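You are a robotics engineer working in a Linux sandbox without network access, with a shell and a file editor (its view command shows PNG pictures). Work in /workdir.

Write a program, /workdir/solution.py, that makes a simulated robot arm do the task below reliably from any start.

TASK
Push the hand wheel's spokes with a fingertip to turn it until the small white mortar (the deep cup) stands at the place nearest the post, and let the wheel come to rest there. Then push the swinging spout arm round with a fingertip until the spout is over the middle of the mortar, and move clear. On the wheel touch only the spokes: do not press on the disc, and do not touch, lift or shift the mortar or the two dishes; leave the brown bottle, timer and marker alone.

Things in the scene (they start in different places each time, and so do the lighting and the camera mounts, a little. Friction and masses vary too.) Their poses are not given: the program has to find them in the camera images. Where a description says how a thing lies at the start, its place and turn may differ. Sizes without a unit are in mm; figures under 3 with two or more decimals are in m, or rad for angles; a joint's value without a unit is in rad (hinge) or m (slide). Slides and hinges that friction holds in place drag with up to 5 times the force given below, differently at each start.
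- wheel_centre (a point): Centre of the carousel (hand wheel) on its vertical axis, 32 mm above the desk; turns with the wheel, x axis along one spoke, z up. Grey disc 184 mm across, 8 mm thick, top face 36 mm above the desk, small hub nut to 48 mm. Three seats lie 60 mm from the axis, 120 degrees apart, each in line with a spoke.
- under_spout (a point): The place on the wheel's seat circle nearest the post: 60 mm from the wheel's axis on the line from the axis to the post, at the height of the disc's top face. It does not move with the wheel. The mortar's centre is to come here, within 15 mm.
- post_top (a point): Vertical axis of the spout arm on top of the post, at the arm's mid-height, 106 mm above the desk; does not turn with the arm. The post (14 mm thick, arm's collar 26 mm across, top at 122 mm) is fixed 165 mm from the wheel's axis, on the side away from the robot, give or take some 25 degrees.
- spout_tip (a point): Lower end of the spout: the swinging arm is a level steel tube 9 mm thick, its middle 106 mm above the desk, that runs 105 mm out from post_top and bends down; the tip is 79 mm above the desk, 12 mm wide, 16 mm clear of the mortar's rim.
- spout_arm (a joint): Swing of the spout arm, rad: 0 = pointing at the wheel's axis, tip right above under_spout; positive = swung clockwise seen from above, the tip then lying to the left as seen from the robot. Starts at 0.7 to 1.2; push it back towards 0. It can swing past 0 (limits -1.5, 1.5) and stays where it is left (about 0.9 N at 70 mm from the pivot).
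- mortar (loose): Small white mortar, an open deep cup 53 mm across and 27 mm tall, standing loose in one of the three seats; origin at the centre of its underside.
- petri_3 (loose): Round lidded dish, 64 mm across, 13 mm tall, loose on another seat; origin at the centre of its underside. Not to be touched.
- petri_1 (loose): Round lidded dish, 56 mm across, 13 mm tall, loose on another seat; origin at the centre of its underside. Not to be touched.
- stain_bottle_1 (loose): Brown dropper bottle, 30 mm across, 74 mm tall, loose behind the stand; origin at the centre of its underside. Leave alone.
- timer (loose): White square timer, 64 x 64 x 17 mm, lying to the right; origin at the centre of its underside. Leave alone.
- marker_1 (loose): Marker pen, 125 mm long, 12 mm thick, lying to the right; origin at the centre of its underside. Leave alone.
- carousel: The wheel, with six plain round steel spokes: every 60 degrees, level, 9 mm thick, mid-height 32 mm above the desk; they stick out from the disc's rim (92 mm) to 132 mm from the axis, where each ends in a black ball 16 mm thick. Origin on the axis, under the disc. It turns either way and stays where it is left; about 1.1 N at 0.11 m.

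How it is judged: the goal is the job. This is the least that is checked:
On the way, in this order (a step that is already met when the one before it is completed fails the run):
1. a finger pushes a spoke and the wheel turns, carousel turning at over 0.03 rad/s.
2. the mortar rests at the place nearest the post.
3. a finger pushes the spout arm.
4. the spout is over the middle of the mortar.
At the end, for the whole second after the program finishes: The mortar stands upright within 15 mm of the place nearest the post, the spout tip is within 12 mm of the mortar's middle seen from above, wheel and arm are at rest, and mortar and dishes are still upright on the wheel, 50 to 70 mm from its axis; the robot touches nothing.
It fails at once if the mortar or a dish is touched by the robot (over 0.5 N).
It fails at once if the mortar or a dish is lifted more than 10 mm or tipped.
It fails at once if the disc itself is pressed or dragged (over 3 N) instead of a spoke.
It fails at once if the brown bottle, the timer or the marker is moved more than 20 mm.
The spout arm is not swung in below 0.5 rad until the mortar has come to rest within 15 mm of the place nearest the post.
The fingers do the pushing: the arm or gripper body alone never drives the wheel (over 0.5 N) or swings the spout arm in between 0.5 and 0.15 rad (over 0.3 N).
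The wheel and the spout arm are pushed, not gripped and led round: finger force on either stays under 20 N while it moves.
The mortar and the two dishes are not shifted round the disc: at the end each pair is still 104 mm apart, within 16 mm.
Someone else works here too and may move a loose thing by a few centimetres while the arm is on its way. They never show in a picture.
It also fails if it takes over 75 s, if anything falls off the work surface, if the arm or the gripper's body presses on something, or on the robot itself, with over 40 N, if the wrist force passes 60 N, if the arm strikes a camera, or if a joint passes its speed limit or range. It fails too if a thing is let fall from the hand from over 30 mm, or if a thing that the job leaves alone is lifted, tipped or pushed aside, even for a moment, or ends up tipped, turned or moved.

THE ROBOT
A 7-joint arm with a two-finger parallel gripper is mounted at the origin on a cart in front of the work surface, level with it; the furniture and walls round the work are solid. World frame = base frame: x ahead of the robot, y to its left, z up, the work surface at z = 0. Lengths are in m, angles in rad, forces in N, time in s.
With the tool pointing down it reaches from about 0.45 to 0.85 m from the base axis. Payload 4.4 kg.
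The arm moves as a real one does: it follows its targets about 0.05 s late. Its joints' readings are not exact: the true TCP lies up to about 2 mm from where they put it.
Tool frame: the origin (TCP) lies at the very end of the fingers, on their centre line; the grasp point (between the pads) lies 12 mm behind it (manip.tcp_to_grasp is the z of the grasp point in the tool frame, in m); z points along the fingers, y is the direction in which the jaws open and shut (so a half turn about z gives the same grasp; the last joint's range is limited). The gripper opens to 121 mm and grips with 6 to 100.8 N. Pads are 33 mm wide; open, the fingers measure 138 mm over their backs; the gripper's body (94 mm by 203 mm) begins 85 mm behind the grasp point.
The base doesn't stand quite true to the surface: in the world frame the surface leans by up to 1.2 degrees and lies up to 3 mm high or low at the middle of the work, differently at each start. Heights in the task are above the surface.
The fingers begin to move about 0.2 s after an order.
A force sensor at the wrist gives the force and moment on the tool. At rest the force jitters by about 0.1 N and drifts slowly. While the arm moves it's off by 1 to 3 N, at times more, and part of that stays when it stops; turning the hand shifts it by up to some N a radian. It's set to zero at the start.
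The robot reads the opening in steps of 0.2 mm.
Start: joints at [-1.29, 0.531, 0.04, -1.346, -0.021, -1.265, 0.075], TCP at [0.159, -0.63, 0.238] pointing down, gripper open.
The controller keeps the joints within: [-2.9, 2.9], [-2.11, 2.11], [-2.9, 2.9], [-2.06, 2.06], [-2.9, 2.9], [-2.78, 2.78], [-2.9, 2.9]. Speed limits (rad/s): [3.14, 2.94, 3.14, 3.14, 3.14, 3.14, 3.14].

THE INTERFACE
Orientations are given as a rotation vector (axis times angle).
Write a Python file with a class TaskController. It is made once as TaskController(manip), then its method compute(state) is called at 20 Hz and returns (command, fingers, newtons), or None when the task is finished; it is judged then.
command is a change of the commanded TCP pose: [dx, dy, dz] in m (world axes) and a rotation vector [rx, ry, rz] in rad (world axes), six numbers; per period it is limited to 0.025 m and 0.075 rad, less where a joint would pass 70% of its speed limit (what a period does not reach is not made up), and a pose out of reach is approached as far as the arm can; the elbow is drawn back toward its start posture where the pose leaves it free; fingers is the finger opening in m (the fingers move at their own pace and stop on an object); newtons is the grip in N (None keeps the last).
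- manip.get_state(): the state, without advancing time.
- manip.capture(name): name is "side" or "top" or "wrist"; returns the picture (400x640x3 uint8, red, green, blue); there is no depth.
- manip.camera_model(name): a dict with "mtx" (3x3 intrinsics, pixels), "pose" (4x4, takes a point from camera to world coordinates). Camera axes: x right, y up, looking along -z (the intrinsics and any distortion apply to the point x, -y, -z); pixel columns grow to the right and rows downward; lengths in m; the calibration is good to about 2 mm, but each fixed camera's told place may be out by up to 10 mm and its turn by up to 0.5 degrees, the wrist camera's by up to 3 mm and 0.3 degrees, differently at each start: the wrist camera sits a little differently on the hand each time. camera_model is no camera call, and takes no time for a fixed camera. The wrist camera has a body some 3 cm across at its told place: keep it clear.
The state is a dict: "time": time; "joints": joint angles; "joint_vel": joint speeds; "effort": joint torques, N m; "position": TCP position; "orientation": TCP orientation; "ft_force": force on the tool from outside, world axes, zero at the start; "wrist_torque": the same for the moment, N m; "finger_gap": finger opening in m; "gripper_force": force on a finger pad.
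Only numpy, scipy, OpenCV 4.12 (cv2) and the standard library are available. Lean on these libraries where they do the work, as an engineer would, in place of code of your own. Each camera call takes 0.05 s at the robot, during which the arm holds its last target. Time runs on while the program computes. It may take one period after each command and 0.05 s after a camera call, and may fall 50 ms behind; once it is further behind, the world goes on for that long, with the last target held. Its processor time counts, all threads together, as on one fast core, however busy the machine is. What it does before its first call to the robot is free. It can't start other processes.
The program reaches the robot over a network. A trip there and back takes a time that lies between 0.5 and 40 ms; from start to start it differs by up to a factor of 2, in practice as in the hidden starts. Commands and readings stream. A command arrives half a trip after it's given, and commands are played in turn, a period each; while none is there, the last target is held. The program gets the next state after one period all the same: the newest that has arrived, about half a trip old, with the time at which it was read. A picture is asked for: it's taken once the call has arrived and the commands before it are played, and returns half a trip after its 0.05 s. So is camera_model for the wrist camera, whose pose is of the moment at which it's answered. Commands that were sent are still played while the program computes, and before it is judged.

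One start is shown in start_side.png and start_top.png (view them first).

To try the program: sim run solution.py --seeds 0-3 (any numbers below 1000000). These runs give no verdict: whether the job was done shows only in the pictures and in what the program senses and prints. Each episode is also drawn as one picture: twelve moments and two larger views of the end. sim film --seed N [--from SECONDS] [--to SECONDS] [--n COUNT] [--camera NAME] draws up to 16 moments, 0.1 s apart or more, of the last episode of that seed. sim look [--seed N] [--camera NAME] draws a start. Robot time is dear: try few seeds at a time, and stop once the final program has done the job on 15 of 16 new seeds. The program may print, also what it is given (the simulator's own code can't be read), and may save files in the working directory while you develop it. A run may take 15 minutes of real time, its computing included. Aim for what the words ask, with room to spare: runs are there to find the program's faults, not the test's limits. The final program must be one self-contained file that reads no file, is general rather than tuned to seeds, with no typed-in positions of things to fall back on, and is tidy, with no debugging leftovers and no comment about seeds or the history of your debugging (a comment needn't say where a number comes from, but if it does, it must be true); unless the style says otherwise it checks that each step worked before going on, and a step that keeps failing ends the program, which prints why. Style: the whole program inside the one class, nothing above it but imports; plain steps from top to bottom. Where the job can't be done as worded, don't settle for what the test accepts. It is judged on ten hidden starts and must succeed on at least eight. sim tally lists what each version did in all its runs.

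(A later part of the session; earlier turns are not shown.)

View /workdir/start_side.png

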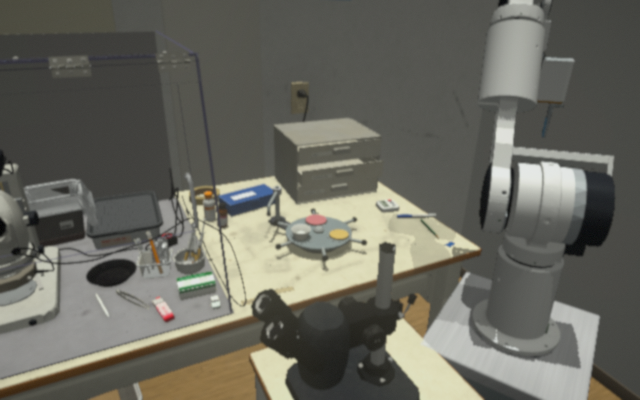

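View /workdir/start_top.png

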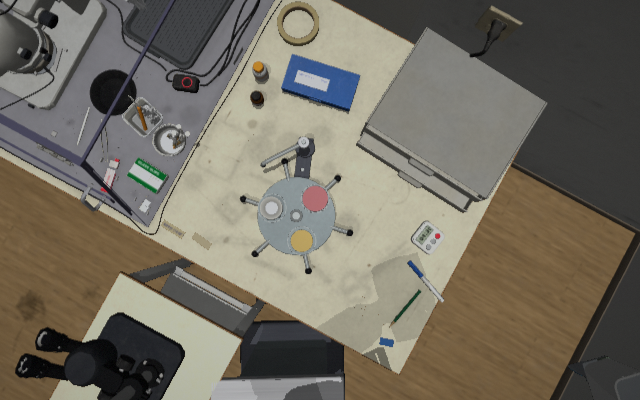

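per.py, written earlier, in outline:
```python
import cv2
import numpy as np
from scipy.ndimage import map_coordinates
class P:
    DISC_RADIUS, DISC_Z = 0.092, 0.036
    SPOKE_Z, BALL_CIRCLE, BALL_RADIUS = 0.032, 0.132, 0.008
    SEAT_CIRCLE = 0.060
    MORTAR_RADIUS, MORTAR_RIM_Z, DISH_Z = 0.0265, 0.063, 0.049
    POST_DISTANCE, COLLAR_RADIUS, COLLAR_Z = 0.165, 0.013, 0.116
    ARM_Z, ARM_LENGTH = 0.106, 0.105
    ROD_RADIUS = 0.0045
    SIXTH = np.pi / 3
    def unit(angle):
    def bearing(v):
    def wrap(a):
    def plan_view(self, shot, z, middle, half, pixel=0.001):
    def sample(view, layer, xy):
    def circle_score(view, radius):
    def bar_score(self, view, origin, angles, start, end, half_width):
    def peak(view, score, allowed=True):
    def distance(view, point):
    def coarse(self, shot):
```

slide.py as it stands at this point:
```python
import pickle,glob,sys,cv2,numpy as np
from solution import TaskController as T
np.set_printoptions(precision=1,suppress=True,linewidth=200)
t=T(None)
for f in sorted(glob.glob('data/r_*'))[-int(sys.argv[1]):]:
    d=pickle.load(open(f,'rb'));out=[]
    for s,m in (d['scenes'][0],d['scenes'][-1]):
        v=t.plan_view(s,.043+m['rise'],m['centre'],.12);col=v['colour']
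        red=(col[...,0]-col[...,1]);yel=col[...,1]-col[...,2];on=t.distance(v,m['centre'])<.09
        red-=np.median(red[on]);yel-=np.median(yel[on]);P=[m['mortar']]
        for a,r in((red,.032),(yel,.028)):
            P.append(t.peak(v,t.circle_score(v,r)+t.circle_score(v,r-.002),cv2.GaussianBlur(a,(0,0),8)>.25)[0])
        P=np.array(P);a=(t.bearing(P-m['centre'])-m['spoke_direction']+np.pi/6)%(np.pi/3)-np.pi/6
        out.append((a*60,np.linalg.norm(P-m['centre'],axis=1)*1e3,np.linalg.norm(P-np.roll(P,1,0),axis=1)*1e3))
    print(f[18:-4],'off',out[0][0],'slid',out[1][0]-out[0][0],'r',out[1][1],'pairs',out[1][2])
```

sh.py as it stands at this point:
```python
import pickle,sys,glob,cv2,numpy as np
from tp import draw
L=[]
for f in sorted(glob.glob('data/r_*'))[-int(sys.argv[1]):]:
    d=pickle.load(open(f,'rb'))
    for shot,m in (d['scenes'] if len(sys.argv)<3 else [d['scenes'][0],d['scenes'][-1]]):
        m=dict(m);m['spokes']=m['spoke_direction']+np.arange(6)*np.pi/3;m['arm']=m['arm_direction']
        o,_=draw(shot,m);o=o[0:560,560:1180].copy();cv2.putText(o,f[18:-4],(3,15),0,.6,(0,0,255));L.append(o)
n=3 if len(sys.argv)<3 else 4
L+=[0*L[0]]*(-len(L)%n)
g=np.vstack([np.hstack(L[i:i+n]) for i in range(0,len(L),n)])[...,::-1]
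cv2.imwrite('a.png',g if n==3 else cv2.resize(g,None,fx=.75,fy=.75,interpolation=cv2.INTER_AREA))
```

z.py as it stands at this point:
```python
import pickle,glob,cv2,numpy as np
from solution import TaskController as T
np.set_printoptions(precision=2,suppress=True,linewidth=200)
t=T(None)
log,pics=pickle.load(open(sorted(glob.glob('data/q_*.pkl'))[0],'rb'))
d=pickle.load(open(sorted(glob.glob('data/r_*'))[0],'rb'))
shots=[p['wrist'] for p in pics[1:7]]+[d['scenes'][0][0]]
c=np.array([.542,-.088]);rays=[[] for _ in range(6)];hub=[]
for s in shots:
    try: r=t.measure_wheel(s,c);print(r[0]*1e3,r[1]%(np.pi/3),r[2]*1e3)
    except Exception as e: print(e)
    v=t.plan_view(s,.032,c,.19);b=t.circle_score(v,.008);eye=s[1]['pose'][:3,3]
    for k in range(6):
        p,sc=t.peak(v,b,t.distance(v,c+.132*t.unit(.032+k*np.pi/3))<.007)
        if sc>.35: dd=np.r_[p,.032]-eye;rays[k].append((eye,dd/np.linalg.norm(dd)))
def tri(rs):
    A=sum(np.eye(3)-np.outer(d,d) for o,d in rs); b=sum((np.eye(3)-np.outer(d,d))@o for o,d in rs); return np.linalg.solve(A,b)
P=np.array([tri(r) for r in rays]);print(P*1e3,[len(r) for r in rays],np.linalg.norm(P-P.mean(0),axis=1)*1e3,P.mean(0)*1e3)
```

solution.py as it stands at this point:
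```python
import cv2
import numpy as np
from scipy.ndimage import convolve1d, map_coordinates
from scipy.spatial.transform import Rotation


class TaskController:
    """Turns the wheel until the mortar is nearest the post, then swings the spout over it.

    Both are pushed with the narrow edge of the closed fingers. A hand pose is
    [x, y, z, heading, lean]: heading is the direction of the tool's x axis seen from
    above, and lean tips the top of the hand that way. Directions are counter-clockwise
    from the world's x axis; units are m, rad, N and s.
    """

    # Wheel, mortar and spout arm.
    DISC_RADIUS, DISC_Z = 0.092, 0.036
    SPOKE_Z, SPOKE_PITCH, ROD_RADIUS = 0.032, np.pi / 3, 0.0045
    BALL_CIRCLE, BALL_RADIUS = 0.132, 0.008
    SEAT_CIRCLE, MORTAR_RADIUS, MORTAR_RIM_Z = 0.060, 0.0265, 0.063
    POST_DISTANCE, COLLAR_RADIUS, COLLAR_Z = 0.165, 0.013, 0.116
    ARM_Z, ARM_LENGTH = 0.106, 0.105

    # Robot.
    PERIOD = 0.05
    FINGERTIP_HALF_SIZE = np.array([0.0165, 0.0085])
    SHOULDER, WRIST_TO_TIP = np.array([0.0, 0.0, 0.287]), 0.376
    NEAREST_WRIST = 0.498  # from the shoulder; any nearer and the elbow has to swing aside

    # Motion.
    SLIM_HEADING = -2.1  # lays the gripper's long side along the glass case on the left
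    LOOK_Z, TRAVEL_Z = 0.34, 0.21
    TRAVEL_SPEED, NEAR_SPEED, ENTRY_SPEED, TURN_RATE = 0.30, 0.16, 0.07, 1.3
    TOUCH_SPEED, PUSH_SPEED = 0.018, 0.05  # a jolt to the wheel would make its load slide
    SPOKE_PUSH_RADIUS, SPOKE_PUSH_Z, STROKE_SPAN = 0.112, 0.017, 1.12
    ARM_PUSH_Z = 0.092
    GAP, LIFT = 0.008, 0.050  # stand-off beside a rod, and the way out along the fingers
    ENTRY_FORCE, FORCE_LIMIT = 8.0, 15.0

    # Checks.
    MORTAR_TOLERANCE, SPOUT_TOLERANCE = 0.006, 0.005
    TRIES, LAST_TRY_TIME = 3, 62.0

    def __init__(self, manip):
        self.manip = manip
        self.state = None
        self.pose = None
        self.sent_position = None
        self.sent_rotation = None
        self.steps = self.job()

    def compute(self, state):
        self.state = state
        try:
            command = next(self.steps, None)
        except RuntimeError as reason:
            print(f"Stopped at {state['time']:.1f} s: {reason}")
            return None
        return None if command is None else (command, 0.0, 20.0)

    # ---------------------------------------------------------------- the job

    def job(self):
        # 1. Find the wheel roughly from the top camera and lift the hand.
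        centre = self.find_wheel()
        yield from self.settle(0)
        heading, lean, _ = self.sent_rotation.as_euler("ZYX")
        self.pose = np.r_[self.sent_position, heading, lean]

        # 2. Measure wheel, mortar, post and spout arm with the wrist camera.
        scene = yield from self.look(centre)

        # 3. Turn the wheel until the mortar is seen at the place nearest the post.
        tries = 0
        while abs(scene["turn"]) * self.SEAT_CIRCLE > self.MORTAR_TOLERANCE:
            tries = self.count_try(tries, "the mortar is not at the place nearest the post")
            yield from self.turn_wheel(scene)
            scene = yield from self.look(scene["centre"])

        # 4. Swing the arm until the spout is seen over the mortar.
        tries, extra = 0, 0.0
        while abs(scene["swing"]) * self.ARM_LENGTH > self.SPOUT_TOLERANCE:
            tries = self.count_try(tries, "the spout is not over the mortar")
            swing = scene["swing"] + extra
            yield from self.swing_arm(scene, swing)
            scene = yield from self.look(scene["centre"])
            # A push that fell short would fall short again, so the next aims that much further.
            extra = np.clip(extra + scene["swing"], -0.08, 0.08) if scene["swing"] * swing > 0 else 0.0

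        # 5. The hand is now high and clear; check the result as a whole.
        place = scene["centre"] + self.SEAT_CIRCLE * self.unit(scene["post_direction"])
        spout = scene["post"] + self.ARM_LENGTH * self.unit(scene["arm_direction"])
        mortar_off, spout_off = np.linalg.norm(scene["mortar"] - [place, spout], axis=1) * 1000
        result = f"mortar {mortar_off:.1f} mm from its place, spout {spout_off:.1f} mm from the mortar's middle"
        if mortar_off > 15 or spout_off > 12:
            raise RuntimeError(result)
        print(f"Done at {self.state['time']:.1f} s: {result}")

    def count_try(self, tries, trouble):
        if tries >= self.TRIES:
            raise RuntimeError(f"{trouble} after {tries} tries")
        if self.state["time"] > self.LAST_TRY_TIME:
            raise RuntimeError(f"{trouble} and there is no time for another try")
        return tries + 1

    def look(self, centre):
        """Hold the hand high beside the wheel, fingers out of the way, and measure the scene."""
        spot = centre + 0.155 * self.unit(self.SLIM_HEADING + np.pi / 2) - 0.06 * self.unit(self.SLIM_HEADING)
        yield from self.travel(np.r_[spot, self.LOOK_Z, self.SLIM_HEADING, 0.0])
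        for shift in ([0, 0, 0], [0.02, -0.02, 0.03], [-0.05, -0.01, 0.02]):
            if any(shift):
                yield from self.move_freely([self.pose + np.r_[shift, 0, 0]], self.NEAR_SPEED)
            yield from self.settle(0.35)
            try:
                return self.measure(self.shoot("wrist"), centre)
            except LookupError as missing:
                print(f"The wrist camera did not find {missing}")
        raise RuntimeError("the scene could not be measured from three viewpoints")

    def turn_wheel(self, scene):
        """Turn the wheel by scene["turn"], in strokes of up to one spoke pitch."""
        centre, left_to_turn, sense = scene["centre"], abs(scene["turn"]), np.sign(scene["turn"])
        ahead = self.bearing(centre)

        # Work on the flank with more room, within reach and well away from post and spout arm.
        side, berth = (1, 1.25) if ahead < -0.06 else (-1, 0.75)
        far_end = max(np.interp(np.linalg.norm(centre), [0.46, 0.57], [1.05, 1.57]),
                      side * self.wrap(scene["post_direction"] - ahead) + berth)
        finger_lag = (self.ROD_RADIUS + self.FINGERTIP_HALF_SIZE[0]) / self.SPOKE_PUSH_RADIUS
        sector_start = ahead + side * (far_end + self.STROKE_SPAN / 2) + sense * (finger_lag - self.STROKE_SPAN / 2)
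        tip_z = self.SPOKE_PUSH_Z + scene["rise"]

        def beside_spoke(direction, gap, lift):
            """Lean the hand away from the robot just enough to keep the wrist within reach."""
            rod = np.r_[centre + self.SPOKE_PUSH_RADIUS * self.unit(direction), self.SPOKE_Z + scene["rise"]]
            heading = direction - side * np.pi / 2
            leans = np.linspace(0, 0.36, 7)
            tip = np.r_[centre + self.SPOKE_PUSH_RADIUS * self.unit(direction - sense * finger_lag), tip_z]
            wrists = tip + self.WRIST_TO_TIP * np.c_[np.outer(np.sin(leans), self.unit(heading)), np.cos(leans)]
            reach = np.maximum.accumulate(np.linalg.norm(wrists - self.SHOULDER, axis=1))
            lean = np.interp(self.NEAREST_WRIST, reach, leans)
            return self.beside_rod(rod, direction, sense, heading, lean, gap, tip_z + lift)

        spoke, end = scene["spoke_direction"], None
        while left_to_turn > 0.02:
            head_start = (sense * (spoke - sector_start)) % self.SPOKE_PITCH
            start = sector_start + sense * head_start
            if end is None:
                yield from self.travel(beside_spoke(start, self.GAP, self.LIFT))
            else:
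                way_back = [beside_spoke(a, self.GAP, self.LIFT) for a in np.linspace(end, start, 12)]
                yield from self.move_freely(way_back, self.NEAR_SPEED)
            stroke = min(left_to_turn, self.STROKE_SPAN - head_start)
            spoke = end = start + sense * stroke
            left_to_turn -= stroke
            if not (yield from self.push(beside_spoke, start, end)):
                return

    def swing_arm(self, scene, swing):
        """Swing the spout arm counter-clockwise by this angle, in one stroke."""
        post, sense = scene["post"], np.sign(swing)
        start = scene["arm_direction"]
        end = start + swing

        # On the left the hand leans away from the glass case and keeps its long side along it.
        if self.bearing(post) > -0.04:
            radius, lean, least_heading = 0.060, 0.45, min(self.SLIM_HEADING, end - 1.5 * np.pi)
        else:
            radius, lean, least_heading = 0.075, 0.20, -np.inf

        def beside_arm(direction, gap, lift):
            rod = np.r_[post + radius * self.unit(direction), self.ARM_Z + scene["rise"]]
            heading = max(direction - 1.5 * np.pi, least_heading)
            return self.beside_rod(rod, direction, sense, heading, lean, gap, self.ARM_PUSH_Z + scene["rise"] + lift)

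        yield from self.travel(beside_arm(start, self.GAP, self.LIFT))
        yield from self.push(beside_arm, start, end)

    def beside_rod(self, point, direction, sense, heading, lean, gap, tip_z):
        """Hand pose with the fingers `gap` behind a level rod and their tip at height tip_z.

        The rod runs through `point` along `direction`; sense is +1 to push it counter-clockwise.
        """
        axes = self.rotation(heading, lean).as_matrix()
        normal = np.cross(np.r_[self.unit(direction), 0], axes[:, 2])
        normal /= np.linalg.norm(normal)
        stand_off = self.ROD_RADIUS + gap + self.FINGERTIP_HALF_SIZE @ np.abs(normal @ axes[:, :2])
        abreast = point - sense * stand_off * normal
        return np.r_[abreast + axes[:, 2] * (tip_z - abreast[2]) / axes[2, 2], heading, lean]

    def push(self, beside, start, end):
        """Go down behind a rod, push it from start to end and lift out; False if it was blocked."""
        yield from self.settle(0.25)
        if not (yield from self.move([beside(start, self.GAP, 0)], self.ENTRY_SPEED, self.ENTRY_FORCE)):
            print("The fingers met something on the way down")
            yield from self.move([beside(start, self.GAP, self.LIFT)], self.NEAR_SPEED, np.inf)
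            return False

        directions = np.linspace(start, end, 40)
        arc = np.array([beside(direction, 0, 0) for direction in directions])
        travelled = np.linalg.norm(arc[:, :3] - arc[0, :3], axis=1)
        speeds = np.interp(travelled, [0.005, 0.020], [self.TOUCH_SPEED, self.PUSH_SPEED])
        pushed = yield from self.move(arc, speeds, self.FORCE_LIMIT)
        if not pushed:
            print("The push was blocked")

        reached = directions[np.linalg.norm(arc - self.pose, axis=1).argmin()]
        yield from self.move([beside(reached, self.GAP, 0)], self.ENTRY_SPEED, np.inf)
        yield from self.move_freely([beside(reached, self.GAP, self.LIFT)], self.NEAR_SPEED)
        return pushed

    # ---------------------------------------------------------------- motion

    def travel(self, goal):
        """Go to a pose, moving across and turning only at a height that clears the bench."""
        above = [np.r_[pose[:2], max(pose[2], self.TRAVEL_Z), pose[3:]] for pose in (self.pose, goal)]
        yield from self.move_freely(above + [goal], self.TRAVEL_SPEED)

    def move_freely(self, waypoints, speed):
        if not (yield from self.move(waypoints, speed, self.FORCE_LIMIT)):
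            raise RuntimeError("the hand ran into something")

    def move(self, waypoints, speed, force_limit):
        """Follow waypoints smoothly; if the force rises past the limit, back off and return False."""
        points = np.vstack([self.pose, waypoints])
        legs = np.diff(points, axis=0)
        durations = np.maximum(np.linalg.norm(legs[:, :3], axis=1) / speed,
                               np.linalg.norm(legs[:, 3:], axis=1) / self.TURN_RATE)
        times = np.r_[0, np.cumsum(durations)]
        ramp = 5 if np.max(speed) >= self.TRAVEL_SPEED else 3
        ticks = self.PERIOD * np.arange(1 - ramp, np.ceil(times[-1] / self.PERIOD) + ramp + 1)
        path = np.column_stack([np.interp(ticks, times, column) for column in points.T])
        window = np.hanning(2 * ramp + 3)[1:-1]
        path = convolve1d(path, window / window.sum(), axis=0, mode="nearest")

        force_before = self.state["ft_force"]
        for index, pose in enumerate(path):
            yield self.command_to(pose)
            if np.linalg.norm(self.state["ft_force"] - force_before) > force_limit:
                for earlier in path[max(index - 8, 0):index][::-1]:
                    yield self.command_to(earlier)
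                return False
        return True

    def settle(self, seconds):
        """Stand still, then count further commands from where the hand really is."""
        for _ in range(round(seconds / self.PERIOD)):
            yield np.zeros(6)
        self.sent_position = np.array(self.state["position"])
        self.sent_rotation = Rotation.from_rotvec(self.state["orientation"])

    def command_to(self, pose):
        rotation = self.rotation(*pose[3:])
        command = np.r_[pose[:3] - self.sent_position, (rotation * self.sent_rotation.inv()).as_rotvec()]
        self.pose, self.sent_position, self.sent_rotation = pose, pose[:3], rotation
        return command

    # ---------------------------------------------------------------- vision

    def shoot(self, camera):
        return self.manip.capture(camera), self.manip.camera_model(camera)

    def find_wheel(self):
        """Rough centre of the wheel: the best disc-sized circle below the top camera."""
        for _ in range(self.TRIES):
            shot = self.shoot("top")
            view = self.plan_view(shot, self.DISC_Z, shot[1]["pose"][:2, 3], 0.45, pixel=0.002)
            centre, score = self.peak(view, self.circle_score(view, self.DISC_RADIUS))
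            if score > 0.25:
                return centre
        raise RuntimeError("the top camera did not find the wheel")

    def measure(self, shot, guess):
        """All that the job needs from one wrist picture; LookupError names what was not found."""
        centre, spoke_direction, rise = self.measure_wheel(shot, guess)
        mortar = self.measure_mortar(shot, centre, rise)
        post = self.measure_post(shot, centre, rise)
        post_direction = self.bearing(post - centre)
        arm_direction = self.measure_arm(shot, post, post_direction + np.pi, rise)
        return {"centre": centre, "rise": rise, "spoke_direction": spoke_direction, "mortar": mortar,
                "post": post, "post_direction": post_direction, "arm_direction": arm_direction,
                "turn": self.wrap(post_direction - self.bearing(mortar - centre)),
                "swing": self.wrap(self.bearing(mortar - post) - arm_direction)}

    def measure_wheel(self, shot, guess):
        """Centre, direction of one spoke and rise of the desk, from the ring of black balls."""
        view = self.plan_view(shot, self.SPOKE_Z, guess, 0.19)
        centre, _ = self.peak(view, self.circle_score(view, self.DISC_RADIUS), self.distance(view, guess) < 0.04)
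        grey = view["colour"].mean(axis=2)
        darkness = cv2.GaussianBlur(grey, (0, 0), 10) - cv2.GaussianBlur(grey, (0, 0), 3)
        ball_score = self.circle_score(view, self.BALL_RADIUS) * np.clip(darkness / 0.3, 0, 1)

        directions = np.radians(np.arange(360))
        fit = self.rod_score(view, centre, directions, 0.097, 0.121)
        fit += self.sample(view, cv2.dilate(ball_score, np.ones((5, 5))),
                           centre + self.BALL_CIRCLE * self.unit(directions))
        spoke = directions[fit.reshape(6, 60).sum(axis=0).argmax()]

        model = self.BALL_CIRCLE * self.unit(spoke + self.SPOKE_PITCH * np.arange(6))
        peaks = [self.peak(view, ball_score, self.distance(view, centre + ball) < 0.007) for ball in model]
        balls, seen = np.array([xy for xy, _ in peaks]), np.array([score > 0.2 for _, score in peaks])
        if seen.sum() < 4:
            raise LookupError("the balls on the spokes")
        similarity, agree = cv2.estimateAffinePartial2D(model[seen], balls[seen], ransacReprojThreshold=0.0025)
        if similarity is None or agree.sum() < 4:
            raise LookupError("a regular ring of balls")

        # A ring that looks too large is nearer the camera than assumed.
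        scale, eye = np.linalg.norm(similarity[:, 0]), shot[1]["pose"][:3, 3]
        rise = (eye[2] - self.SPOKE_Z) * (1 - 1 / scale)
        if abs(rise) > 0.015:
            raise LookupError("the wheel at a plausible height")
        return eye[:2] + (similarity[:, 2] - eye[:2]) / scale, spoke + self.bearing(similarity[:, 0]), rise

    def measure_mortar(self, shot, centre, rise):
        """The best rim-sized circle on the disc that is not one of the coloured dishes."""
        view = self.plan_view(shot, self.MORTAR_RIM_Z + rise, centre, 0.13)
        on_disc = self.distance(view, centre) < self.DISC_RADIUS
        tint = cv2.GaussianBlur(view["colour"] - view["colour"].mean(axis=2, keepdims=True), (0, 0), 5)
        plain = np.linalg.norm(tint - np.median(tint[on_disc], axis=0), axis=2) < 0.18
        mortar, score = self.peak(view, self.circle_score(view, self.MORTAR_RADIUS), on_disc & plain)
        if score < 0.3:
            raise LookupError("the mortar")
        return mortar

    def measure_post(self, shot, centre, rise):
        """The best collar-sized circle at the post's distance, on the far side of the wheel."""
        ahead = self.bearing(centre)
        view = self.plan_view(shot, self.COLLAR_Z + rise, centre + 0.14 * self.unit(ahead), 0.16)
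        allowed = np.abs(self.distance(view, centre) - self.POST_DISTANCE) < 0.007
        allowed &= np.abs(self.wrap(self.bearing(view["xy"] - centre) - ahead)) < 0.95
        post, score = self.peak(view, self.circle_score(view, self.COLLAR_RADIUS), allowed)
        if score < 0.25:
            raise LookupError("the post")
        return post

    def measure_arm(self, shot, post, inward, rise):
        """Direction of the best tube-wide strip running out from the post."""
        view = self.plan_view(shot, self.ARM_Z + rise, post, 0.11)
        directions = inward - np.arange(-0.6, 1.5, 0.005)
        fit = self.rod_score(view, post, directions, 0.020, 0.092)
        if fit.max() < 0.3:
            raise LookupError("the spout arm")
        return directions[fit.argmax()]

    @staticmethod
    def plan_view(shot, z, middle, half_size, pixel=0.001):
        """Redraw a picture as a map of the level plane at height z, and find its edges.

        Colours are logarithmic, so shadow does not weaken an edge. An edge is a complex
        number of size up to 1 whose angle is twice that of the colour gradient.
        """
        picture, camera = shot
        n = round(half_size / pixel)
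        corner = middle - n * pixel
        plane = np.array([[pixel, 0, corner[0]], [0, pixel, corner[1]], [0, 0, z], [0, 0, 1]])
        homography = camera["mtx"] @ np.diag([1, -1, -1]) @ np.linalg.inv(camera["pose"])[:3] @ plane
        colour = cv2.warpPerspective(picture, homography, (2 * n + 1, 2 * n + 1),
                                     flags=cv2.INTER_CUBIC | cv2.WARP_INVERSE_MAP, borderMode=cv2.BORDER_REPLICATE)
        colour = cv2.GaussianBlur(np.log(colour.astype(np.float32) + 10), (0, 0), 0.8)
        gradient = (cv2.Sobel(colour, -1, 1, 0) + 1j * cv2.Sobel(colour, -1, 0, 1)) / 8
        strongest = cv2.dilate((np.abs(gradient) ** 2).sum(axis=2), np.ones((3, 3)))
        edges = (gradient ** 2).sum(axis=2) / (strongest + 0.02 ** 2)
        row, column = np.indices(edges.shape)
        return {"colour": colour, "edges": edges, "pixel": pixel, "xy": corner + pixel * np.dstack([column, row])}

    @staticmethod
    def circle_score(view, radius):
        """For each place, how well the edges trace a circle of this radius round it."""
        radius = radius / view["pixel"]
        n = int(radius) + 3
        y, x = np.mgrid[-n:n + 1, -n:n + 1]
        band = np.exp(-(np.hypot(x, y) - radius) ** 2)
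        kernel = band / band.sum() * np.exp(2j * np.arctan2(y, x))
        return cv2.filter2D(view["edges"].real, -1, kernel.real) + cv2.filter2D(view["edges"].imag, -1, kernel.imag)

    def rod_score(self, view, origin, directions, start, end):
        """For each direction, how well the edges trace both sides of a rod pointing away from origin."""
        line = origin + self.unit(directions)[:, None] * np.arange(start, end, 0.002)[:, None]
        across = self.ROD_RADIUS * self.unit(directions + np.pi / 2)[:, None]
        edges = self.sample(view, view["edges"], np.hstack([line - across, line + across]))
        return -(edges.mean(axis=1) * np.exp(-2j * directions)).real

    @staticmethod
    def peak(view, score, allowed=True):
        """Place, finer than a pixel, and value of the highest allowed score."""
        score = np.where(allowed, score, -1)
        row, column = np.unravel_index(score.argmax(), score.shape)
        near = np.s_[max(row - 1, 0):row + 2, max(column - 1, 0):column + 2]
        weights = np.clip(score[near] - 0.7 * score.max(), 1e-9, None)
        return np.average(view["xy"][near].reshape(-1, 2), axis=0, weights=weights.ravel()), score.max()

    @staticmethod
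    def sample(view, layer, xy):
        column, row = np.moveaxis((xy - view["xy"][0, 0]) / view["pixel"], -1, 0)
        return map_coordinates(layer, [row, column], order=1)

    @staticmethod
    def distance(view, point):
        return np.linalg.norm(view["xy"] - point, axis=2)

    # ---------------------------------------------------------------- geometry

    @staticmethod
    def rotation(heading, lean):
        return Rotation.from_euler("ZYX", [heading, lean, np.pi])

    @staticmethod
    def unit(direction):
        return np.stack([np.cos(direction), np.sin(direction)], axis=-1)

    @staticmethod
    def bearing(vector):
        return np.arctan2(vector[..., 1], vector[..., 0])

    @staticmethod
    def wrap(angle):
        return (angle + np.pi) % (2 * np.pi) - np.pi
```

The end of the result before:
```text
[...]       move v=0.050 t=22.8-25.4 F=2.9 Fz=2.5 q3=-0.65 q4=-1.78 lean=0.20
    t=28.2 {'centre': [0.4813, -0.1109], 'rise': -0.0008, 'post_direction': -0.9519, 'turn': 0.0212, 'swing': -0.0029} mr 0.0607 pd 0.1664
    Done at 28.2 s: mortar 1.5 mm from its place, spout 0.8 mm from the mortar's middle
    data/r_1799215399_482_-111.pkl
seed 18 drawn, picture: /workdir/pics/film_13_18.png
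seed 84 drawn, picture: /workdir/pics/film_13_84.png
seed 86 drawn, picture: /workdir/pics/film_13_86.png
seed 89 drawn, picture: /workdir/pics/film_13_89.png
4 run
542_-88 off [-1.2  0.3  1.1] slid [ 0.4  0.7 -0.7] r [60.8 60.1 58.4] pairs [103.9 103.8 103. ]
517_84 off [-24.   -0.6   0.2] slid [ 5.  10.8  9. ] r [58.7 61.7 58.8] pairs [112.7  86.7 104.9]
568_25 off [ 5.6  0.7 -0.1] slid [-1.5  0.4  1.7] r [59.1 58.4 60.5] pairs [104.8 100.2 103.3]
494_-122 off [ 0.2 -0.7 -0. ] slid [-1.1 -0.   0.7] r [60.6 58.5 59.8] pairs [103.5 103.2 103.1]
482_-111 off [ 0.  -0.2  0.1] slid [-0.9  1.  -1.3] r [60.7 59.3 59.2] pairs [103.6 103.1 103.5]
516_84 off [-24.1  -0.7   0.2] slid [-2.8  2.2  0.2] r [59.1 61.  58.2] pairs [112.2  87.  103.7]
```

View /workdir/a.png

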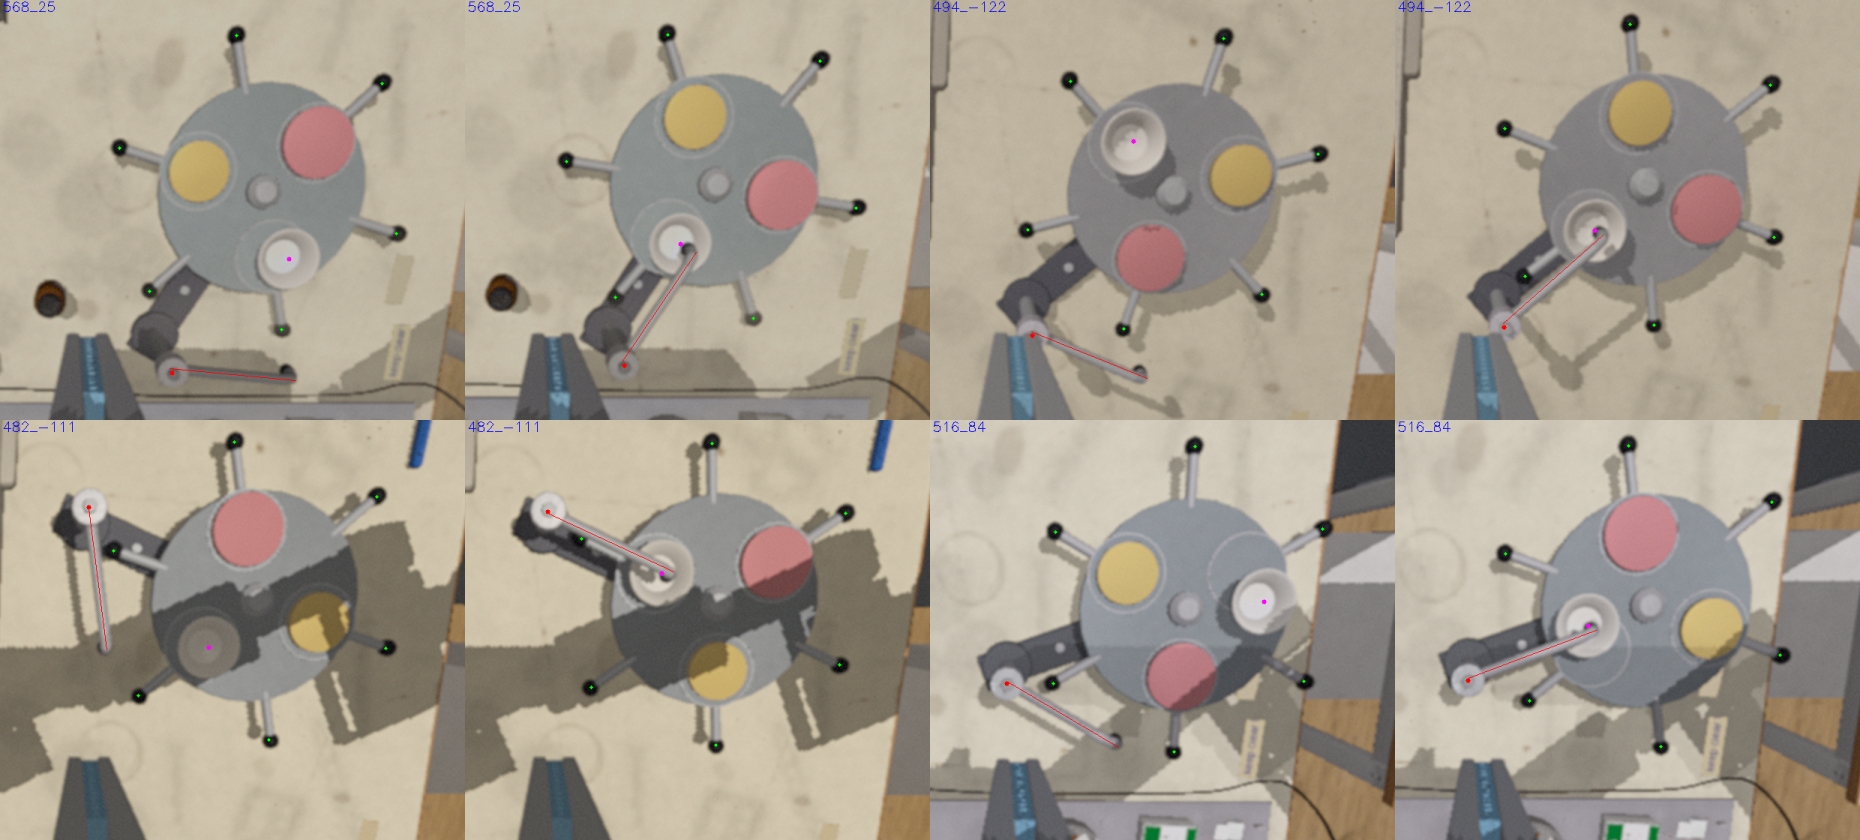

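```bash
cd /workdir; cat > z2.py <<'E'
exec(open('z.py').read().split('for s in shots')[0])
def tri(rs):
    A=sum(np.eye(3)-np.outer(d,d) for o,d in rs); b=sum((np.eye(3)-np.outer(d,d))@o for o,d in rs); return np.linalg.solve(A,b)
for rad in(.025,.026,.0265,.027):
  rays=[];sc=[]
  for s in shots:
    ce,sp,rise=t.measure_wheel(s,c);z=.063+rise
    v=t.plan_view(s,z,c,.13);p,q=t.peak(v,t.circle_score(v,rad),t.distance(v,np.array([.57,-.036]))<.01);eye=s[1]['pose'][:3,3]
    dd=np.r_[p,z]-eye;rays.append((eye,dd/np.linalg.norm(dd)));sc.append(q)
    if rad==.0265: print((p-ce)*1e3,(p-eye[:2])/(eye[2]-z))
  print(rad,tri(rays)*1e3,np.array(sc))
# residual against seat vs view slope
A=[];B=[]
for f in sorted(glob.glob('data/r_*')):
    d=pickle.load(open(f,'rb'))
    S=[d['scenes'][0],d['scenes'][-1]];o=[]
    for s,m in S:
        eye=s[1]['pose'][:3,3];o.append((np.linalg.norm(m['mortar']-m['centre'])*1e3,(m['mortar']-eye[:2])/(eye[2]-.063)@t.unit(t.bearing(m['mortar']-m['centre']))))
    print(f,np.array(o).ravel())
E
python3 z2.py; python3 - <<'E'
import pickle,glob,numpy as np
from solution import TaskController as T
t=T(None);pk=t.peak;rs=t.rod_score
for f in sorted(glob.glob('/workdir/data/r_*')):
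    d=pickle.load(open(f,'rb'))
    for s,m in (d['scenes'][0],d['scenes'][-1]):
        L=[]
        def peak(v,sc,al=True):
            r=pk(v,sc,al);r2=pk(v,sc,al&(t.distance(v,r[0])>.008));L.append((r[1],r2[1]));return r
        def rod(*a):
            r=rs(*a);i=r.argmax();L.append((r.max(),r[abs(np.arange(len(r))-i)>25].max()));return r
        t.peak=peak;t.rod_score=rod;t.measure(s,m['centre'])
        print('disc %.2f/%.2f'%L[0],'balls',np.sort([round(float(l[0]),2) for l in L[2:8]]),'mortar %.2f/%.2f post %.2f/%.2f arm %.2f/%.2f'%(*L[8],*L[9],*L[10]))
E
```

```text
0.025 [567.66 -33.46  59.08] [0.51 0.51 0.5  0.49 0.46 0.5  0.46]
0.026 [569.19 -35.38  62.6 ] [0.67 0.63 0.65 0.68 0.53 0.55 0.63]
[29.57 52.15] [-0.03  0.12]
[28.86 52.29] [0.08 0.11]
[29.13 52.  ] [0.06 0.15]
[28.91 51.92] [-0.04  0.15]
[29.64 51.23] [-0.18  0.53]
[29.2  51.03] [0.07 0.59]
[29.05 51.47] [-0.19  0.29]
0.0265 [569.24 -35.39  63.03] [0.7  0.64 0.67 0.63 0.53 0.53 0.64]
0.027 [569.47 -35.02  62.83] [0.62 0.58 0.59 0.52 0.48 0.42 0.59]
data/r_1799215204_542_-88.pkl [59.27  0.16 60.8  -0.12]
data/r_1799215219_517_84.pkl [56.6   0.44 58.7  -0.17]
data/r_1799215395_568_25.pkl [58.25  0.29 59.06 -0.03]
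data/r_1799215397_494_-122.pkl [60.72 -0.14 60.59 -0.11]
data/r_1799215399_482_-111.pkl [58.72 -0.11 60.72 -0.2 ]
data/r_1799215408_516_84.pkl [56.47  0.44 59.11 -0.19]
disc 0.55/0.13 balls [0.35 0.47 0.5  0.53 0.53 0.64] mortar 0.66/0.25 post 0.48/0.28 arm 0.71/0.25
disc 0.57/0.11 balls [0.36 0.47 0.51 0.54 0.55 0.62] mortar 0.67/0.37 post 0.39/0.27 arm 0.48/0.25
disc 0.40/0.22 balls [0.38 0.39 0.39 0.41 0.44 0.44] mortar 0.61/0.37 post 0.51/0.23 arm 0.66/0.31
disc 0.41/0.23 balls [0.39 0.4  0.4  0.4  0.42 0.45] mortar 0.63/0.28 post 0.52/0.21 arm 0.66/0.33
disc 0.46/0.15 balls [0.36 0.38 0.39 0.4  0.42 0.53] mortar 0.67/0.25 post 0.45/0.23 arm 0.71/0.28
disc 0.43/0.12 balls [0.37 0.38 0.38 0.39 0.47 0.56] mortar 0.62/0.25 post 0.47/0.19 arm 0.56/0.30
disc 0.49/0.18 balls [0.39 0.39 0.4  0.4  0.41 0.44] mortar 0.66/0.26 post 0.29/0.26 arm 0.50/0.28
disc 0.43/0.14 balls [0.38 0.39 0.4  0.41 0.43 0.46] mortar 0.60/0.32 post 0.31/0.25 arm 0.55/0.31
disc 0.56/0.14 balls [0.39 0.39 0.4  0.4  0.43 0.5 ] mortar 0.72/0.27 post 0.48/0.21 arm 0.66/0.29
disc 0.52/0.14 balls [0.32 0.35 0.38 0.4  0.43 0.45] mortar 0.54/0.37 post 0.58/0.17 arm 0.46/0.26
disc 0.39/0.23 balls [0.38 0.39 0.41 0.41 0.42 0.43] mortar 0.60/0.37 post 0.50/0.24 arm 0.65/0.31
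disc 0.41/0.22 balls [0.39 0.39 0.39 0.4  0.41 0.42] mortar 0.65/0.28 post 0.53/0.21 arm 0.61/0.34
```

```bash
cd /workdir; cat > pl.py <<'E'
import pickle,glob,numpy as np
from per import P
p=P();np.set_printoptions(precision=2,suppress=True,linewidth=200)
for f in sorted(glob.glob('/workdir/data/r_*')):
    d=pickle.load(open(f,'rb'))
    for s,m in (d['scenes'][0],d['scenes'][-1]):
        c=m['centre'];a=p.bearing(c)+np.arange(-.95,.95,.005);o=[]
        for z,w in((.004,.018),(.008,.018),(.008,.0175),(.012,.018)):
            v=p.plan_view(s,z+m['rise'],c,.18);r=p.bar_score(v,c,a,.1,.146,w);i=r.argmax();o+=[r[i],r[abs(a-a[i])>.06].max(),(a[i]-m['post_direction'])*165]
        print(np.array(o).reshape(-1,3).round(2).tolist())
E
python3 pl.py
```

```text
[[0.83, 0.27, 2.09], [0.81, 0.26, 0.44], [0.84, 0.27, 0.44], [0.79, 0.25, -0.39]]
[[0.85, 0.33, 1.54], [0.81, 0.34, 0.71], [0.87, 0.32, 0.71], [0.78, 0.35, -0.94]]
[[0.81, 0.25, 2.83], [0.76, 0.25, 2.01], [0.87, 0.22, 2.01], [0.71, 0.24, 2.01]]
[[0.61, 0.35, 2.98], [0.59, 0.35, 2.15], [0.66, 0.33, 1.33], [0.58, 0.35, 2.15]]
[[0.71, 0.2, 1.99], [0.7, 0.21, 0.34], [0.7, 0.2, 1.16], [0.68, 0.22, -1.31]]
[[0.88, 0.4, 1.8], [0.86, 0.42, 0.15], [0.86, 0.4, 0.15], [0.82, 0.45, -1.5]]
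[[0.85, 0.24, -0.46], [0.84, 0.23, -1.28], [0.78, 0.23, -1.28], [0.82, 0.22, -2.93]]
[[0.87, 0.41, 0.06], [0.87, 0.41, -0.77], [0.87, 0.43, -0.77], [0.83, 0.4, -1.59]]
[[0.73, 0.24, 1.38], [0.69, 0.23, 2.21], [0.77, 0.22, 1.38], [0.68, 0.24, 2.21]]
[[0.82, 0.39, 0.89], [0.87, 0.38, 0.89], [0.72, 0.36, 0.89], [0.86, 0.38, 1.72]]
[[0.83, 0.24, 3.01], [0.78, 0.25, 2.18], [0.88, 0.25, 2.18], [0.74, 0.25, 1.36]]
[[0.86, 0.48, 2.6], [0.81, 0.49, 1.77], [0.9, 0.46, 1.77], [0.76, 0.48, 0.95]]
```

```bash
cd /workdir; python3 - <<'E'
s=open('solution.py').read()
def rep(a,b):
    global s
    assert s.count(a)==1,a
    s=s.replace(a,b)
rep("""    ARM_Z, ARM_LENGTH =""","""    PLATE_HALF_WIDTH, PLATE_Z = 0.0178, 0.008  # the base plate that joins wheel and post
    ARM_Z, ARM_LENGTH =""")
rep("ARM_PUSH_Z = 0.092","ARM_PUSH_Z = 0.089")
rep("# stand-off beside a rod, and the way out along the fingers","# stand-off beside a rod, and the rise that takes the fingers clear of it")
rep("centre + 0.155 *","centre + 0.175 *")
rep("LOOK_Z, TRAVEL_Z = 0.34","LOOK_Z, TRAVEL_Z = 0.35")
a=s.index("    def measure_post");b=s.index("        post, score = self.peak")
s=s[:a]+'''    def measure_post(self, shot, centre, rise):
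        """The best collar-sized circle above the far end of the base plate."""
        view = self.plan_view(shot, self.PLATE_Z + rise, centre, 0.16)
        directions = self.bearing(centre) + np.arange(-1.0, 1.0, 0.005)
        fit = self.strip_score(view, centre, directions, 0.100, 0.146, self.PLATE_HALF_WIDTH)
        if fit.max() < 0.3:
            raise LookupError("the base plate")
        expected = centre + self.POST_DISTANCE * self.unit(directions[fit.argmax()])

        view = self.plan_view(shot, self.COLLAR_Z + rise, expected, 0.04)
        allowed = self.distance(view, expected) < 0.008
'''+s[b:]
rep("""        if score < 0.25:
            raise LookupError("the post")""","""        if score < 0.22:
            raise LookupError("the post")""")
rep("self.rod_score(view, centre, directions, 0.097, 0.121)","self.strip_score(view, centre, directions, 0.097, 0.121, self.ROD_RADIUS)")
rep("self.rod_score(view, post, directions, 0.020, 0.092)","self.strip_score(view, post, directions, 0.020, 0.092, self.ROD_RADIUS)")
rep("def rod_score(self, view, origin, directions, start, end):","def strip_score(self, view, origin, directions, start, end, half_width):")
rep("both sides of a rod pointing","both sides of a strip pointing")
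rep("across = self.ROD_RADIUS * self.unit","across = half_width * self.unit")
rep("""
        def beside_arm(direction, gap, lift):
            rod = np.r_[post + radius * self.unit(direction), self.ARM_Z + scene["rise"]]
            heading = max(direction - 1.5 * np.pi, least_heading)
            return self.beside_rod(rod, direction, sense, heading, lean, gap, self.ARM_PUSH_Z + scene["rise"] + lift)
""","""
        # The hand is turned half round where the last joint would run out of range.
        half_turn = 0.0
        if max(min(start, end) - 1.5 * np.pi, least_heading) < -2.85:
            half_turn, lean = np.pi, -lean

        def beside_arm(direction, gap, lift):
            rod = np.r_[post + radius * self.unit(direction), self.ARM_Z + scene["rise"]]
            heading = max(direction - 1.5 * np.pi, least_heading) + half_turn
            return self.beside_rod(rod, direction, sense, heading, lean, gap, self.ARM_PUSH_Z + scene["rise"] + lift)
""")
open('solution.py','w').write(s)
E
./mk.sh; sim run dbg.py --seeds 104,98,20,69; python3 slide.py 4; python3 sh.py 4 x
cat > q.py <<'E'
import pickle,glob,numpy as np,sys
from solution import TaskController as T
t=T(None);pk=t.peak;rs=t.strip_score
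for f in sorted(glob.glob('/workdir/data/r_*'))[-int(sys.argv[1]):]:
    d=pickle.load(open(f,'rb'));Q=np.array([l[0]['joints'] for l in d['log']]);print(f[26:],'max|q|',abs(Q).max(0).round(2))
    for s,m in (d['scenes'][0],d['scenes'][-1]):
        L=[]
        def peak(v,sc,al=True):
            r=pk(v,sc,al);r2=pk(v,sc,al&(t.distance(v,r[0])>.005));L.append((r[1],r2[1]));return r
        def rod(*a):
            r=rs(*a);i=r.argmax();L.append((r.max(),r[abs(np.arange(len(r))-i)>20].max()));return r
        t.peak=peak;t.strip_score=rod;t.measure(s,m['centre'])
        print('  disc %.2f/%.2f'%L[0],'balls',np.sort([round(float(l[0]),2) for l in L[2:8]]),'mortar %.2f/%.2f plate %.2f/%.2f post %.2f/%.2f arm %.2f/%.2f'%(*L[8],*L[9],*L[10],*L[11]))
E
python3 q.py 4
```

View /workdir/a.png

```text
seed 104: ran (31.34 s, 0.36 s of it while the program computed)
  peaks (forces smoothed over 0.04 s; joint_speed as a share of its limit): {'wrist_N': 4.31, 'joint_speed': 0.48}
  printed:
    t=3.3 {'centre': [0.4719, -0.1208], 'rise': 0.004, 'post_direction': -0.7414, 'turn': -0.9236, 'swing': 0.4855} mr 0.0604 pd 0.1666
      move v=0.050 t=7.1-9.3 F=2.2 Fz=1.2 q3=-0.16 q4=-2.04 lean=0.00
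      move v=0.050 t=12.9-15.0 F=2.5 Fz=1.8 q3=-0.18 q4=-2.04 lean=0.16
    t=18.9 {'centre': [0.4723, -0.1201], 'rise': 0.0041, 'post_direction': -0.7415, 'turn': -0.0056, 'swing': 0.8317} mr 0.0612 pd 0.1666
      move v=0.050 t=22.8-25.1 F=5.0 Fz=3.6 q3=0.28 q4=-1.85 lean=-0.20
    t=29.6 {'centre': [0.4723, -0.12], 'rise': 0.004, 'post_direction': -0.7411, 'turn': -0.0043, 'swing': 0.0275} mr 0.0612 pd 0.1666
    Done at 29.6 s: mortar 1.2 mm from its place, spout 2.9 mm from the mortar's middle
    data/r_1799215531_471_-120.pkl
seed 98: ran (37.65 s, 0.38 s of it while the program computed)
  peaks (forces smoothed over 0.04 s; joint_speed as a share of its limit): {'wrist_N': 7.61, 'joint_speed': 0.46}
  printed:
      resync [-0.2 -0.9  1.4]
    t=4.0 {'centre': [0.5318, 0.0973], 'rise': 0.0031, 'post_direction': -0.2461, 'turn': -2.6085, 'swing': 1.0363} mr 0.0593 pd 0.1649
      move v=0.050 t=7.9-10.6 F=2.5 Fz=2.2 q3=-0.11 q4=-2.00 lean=0.17
      resync [-0.7 -0.2 -1.2]
      move v=0.050 t=14.2-17.6 F=3.3 Fz=1.9 q3=-0.22 q4=-1.97 lean=0.17
      move v=0.050 t=21.2-24.2 F=2.9 Fz=1.3 q3=-0.25 q4=-1.97 lean=0.06
      resync [0.2 0.4 1.3]
    t=27.7 {'centre': [0.5316, 0.0978], 'rise': 0.002, 'post_direction': -0.248, 'turn': 0.0148, 'swing': 1.1834} mr 0.0600 pd 0.1651
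      move v=0.050 t=30.5-33.1 F=8.2 Fz=6.7 q3=0.23 q4=-1.73 lean=0.45
      move v=0.070 t=33.2-33.6 F=8.2 Fz=7.2 q3=0.23 q4=-1.67 lean=0.45
    t=35.9 {'centre': [0.5305, 0.0979], 'rise': 0.0002, 'post_direction': -0.248, 'turn': 0.0174, 'swing': -0.0051} mr 0.0604 pd 0.1661
    Done at 35.9 s: mortar 1.1 mm from its place, spout 0.9 mm from the mortar's middle
    data/r_1799215533_531_97.pkl
seed 20: ran (23.99 s, 0.39 s of it while the program computed)
  peaks (forces smoothed over 0.04 s; joint_speed as a share of its limit): {'wrist_N': 3.29, 'joint_speed': 0.37}
  printed:
    t=3.4 {'centre': [0.4898, -0.063], 'rise': -0.0029, 'post_direction': -0.2571, 'turn': 0.4691, 'swing': 1.2646} mr 0.0599 pd 0.1644
      move v=0.050 t=7.5-9.6 F=2.7 Fz=1.6 q3=0.09 q4=-2.04 lean=0.01
    t=13.9 {'centre': [0.4903, -0.0629], 'rise': -0.0019, 'post_direction': -0.2588, 'turn': 0.0102, 'swing': 1.0257} mr 0.0592 pd 0.1640
      move v=0.050 t=16.8-19.4 F=4.4 Fz=2.7 q3=0.20 q4=-1.77 lean=0.20
    t=22.3 {'centre': [0.49, -0.0635], 'rise': -0.002, 'post_direction': -0.2522, 'turn': 0.007, 'swing': -0.0311} mr 0.0591 pd 0.1640
    Done at 22.3 s: mortar 1.0 mm from its place, spout 3.3 mm from the mortar's middle
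    data/r_1799215526_489_-63.pkl
seed 69: ran (45.73 s, 0.35 s of it while the program computed)
  peaks (forces smoothed over 0.04 s; joint_speed as a share of its limit): {'wrist_N': 7.28, 'joint_speed': 0.47}
  printed:
      resync [-0.3 -1.4  1.2]
    t=3.4 {'centre': [0.4708, -0.0685], 'rise': -0.0007, 'post_direction': 0.2873, 'turn': -3.0944, 'swing': 0.9622} mr 0.0605 pd 0.1626
      resync [0.6 1.  0.1]
      move v=0.050 t=8.2-11.6 F=2.8 Fz=2.0 q3=-0.35 q4=-2.05 lean=0.36
      move v=0.050 t=15.2-18.8 F=4.1 Fz=3.4 q3=-0.50 q4=-2.05 lean=0.36
      move v=0.050 t=22.5-26.1 F=2.9 Fz=2.8 q3=-0.53 q4=-2.04 lean=0.36
      move v=0.018 t=29.7-30.7 F=2.8 Fz=2.4 q3=-0.45 q4=-2.03 lean=0.36
    t=35.5 {'centre': [0.4706, -0.0674], 'rise': -0.0008, 'post_direction': 0.2852, 'turn': 0.0481, 'swing': 1.007} mr 0.0586 pd 0.1630
      move v=0.050 t=38.5-41.0 F=6.8 Fz=5.5 q3=0.18 q4=-1.84 lean=0.45
      move v=0.070 t=41.0-41.4 F=8.1 Fz=6.6 q3=0.18 q4=-1.61 lean=0.45
    t=44.0 {'centre': [0.4704, -0.0687], 'rise': 0.0008, 'post_direction': 0.287, 'turn': 0.0454, 'swing': 0.0106} mr 0.0587 pd 0.1626
    Done at 44.0 s: mortar 3.0 mm from its place, spout 1.5 mm from the mortar's middle
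    data/r_1799215544_470_-68.pkl
seed 20 drawn, picture: /workdir/pics/film_17_20.png
seed 69 drawn, picture: /workdir/pics/film_17_69.png
seed 98 drawn, picture: /workdir/pics/film_17_98.png
seed 104 drawn, picture: /workdir/pics/film_17_104.png
4 run
489_-63 off [-0.7  0.6 -0.6] slid [ 0.2 -0.6 -0.6] r [59.1 60.1 59.9] pairs [102.7 102.9 104.5]
471_-120 off [-1.1  0.1  1.9] slid [ 0.5 -1.1 -0.3] r [61.2 59.3 58.6] pairs [102.6 104.2 103.4]
531_97 off [ 0.7  0.  -0.2] slid [-1.6 -1.   1.6] r [60.4 58.9 60.1] pairs [103.2 103.3 104.2]
470_-68 off [ 1.3  0.6 -1.6] slid [-2.6  0.   2.8] r [58.7 60.8 58. ] pairs [102.3 102.5 102.6]
_489_-63.pkl max|q| [1.29 0.63 0.31 2.04 0.3  1.58 2.65]
  disc 0.53/0.21 balls [0.37 0.38 0.42 0.46 0.48 0.51] mortar 0.61/0.35 plate 0.58/0.28 post 0.52/0.13 arm 0.52/0.19
  disc 0.54/0.17 balls [0.36 0.36 0.37 0.43 0.46 0.5 ] mortar 0.52/0.31 plate 0.87/0.27 post 0.46/0.18 arm 0.52/0.28
_471_-120.pkl max|q| [1.29 0.65 0.37 2.04 0.21 1.58 1.95]
  disc 0.47/0.20 balls [0.49 0.51 0.52 0.54 0.55 0.65] mortar 0.70/0.30 plate 0.52/0.18 post 0.67/0.27 arm 0.71/0.36
  disc 0.48/0.19 balls [0.04 0.49 0.51 0.53 0.63 0.65] mortar 0.63/0.25 plate 0.87/0.36 post 0.65/0.28 arm 0.62/0.33
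_531_97.pkl max|q| [1.29 0.71 0.34 2.   0.53 1.65 2.3 ]
  disc 0.49/0.23 balls [0.36 0.37 0.38 0.4  0.41 0.43] mortar 0.50/0.47 plate 0.88/0.20 post 0.54/0.25 arm 0.65/0.26
  disc 0.48/0.22 balls [0.36 0.37 0.38 0.38 0.4  0.45] mortar 0.60/0.35 plate 0.77/0.28 post 0.62/0.15 arm 0.50/0.27
_470_-68.pkl max|q| [1.29 0.72 0.62 2.05 0.68 1.59 2.03]
  disc 0.46/0.20 balls [0.28 0.4  0.45 0.52 0.52 0.57] mortar 0.58/0.42 plate 0.73/0.26 post 0.44/0.27 arm 0.68/0.18
  disc 0.47/0.21 balls [0.25 0.4  0.46 0.51 0.54 0.59] mortar 0.62/0.43 plate 0.87/0.45 post 0.48/0.11 arm 0.57/0.35
```

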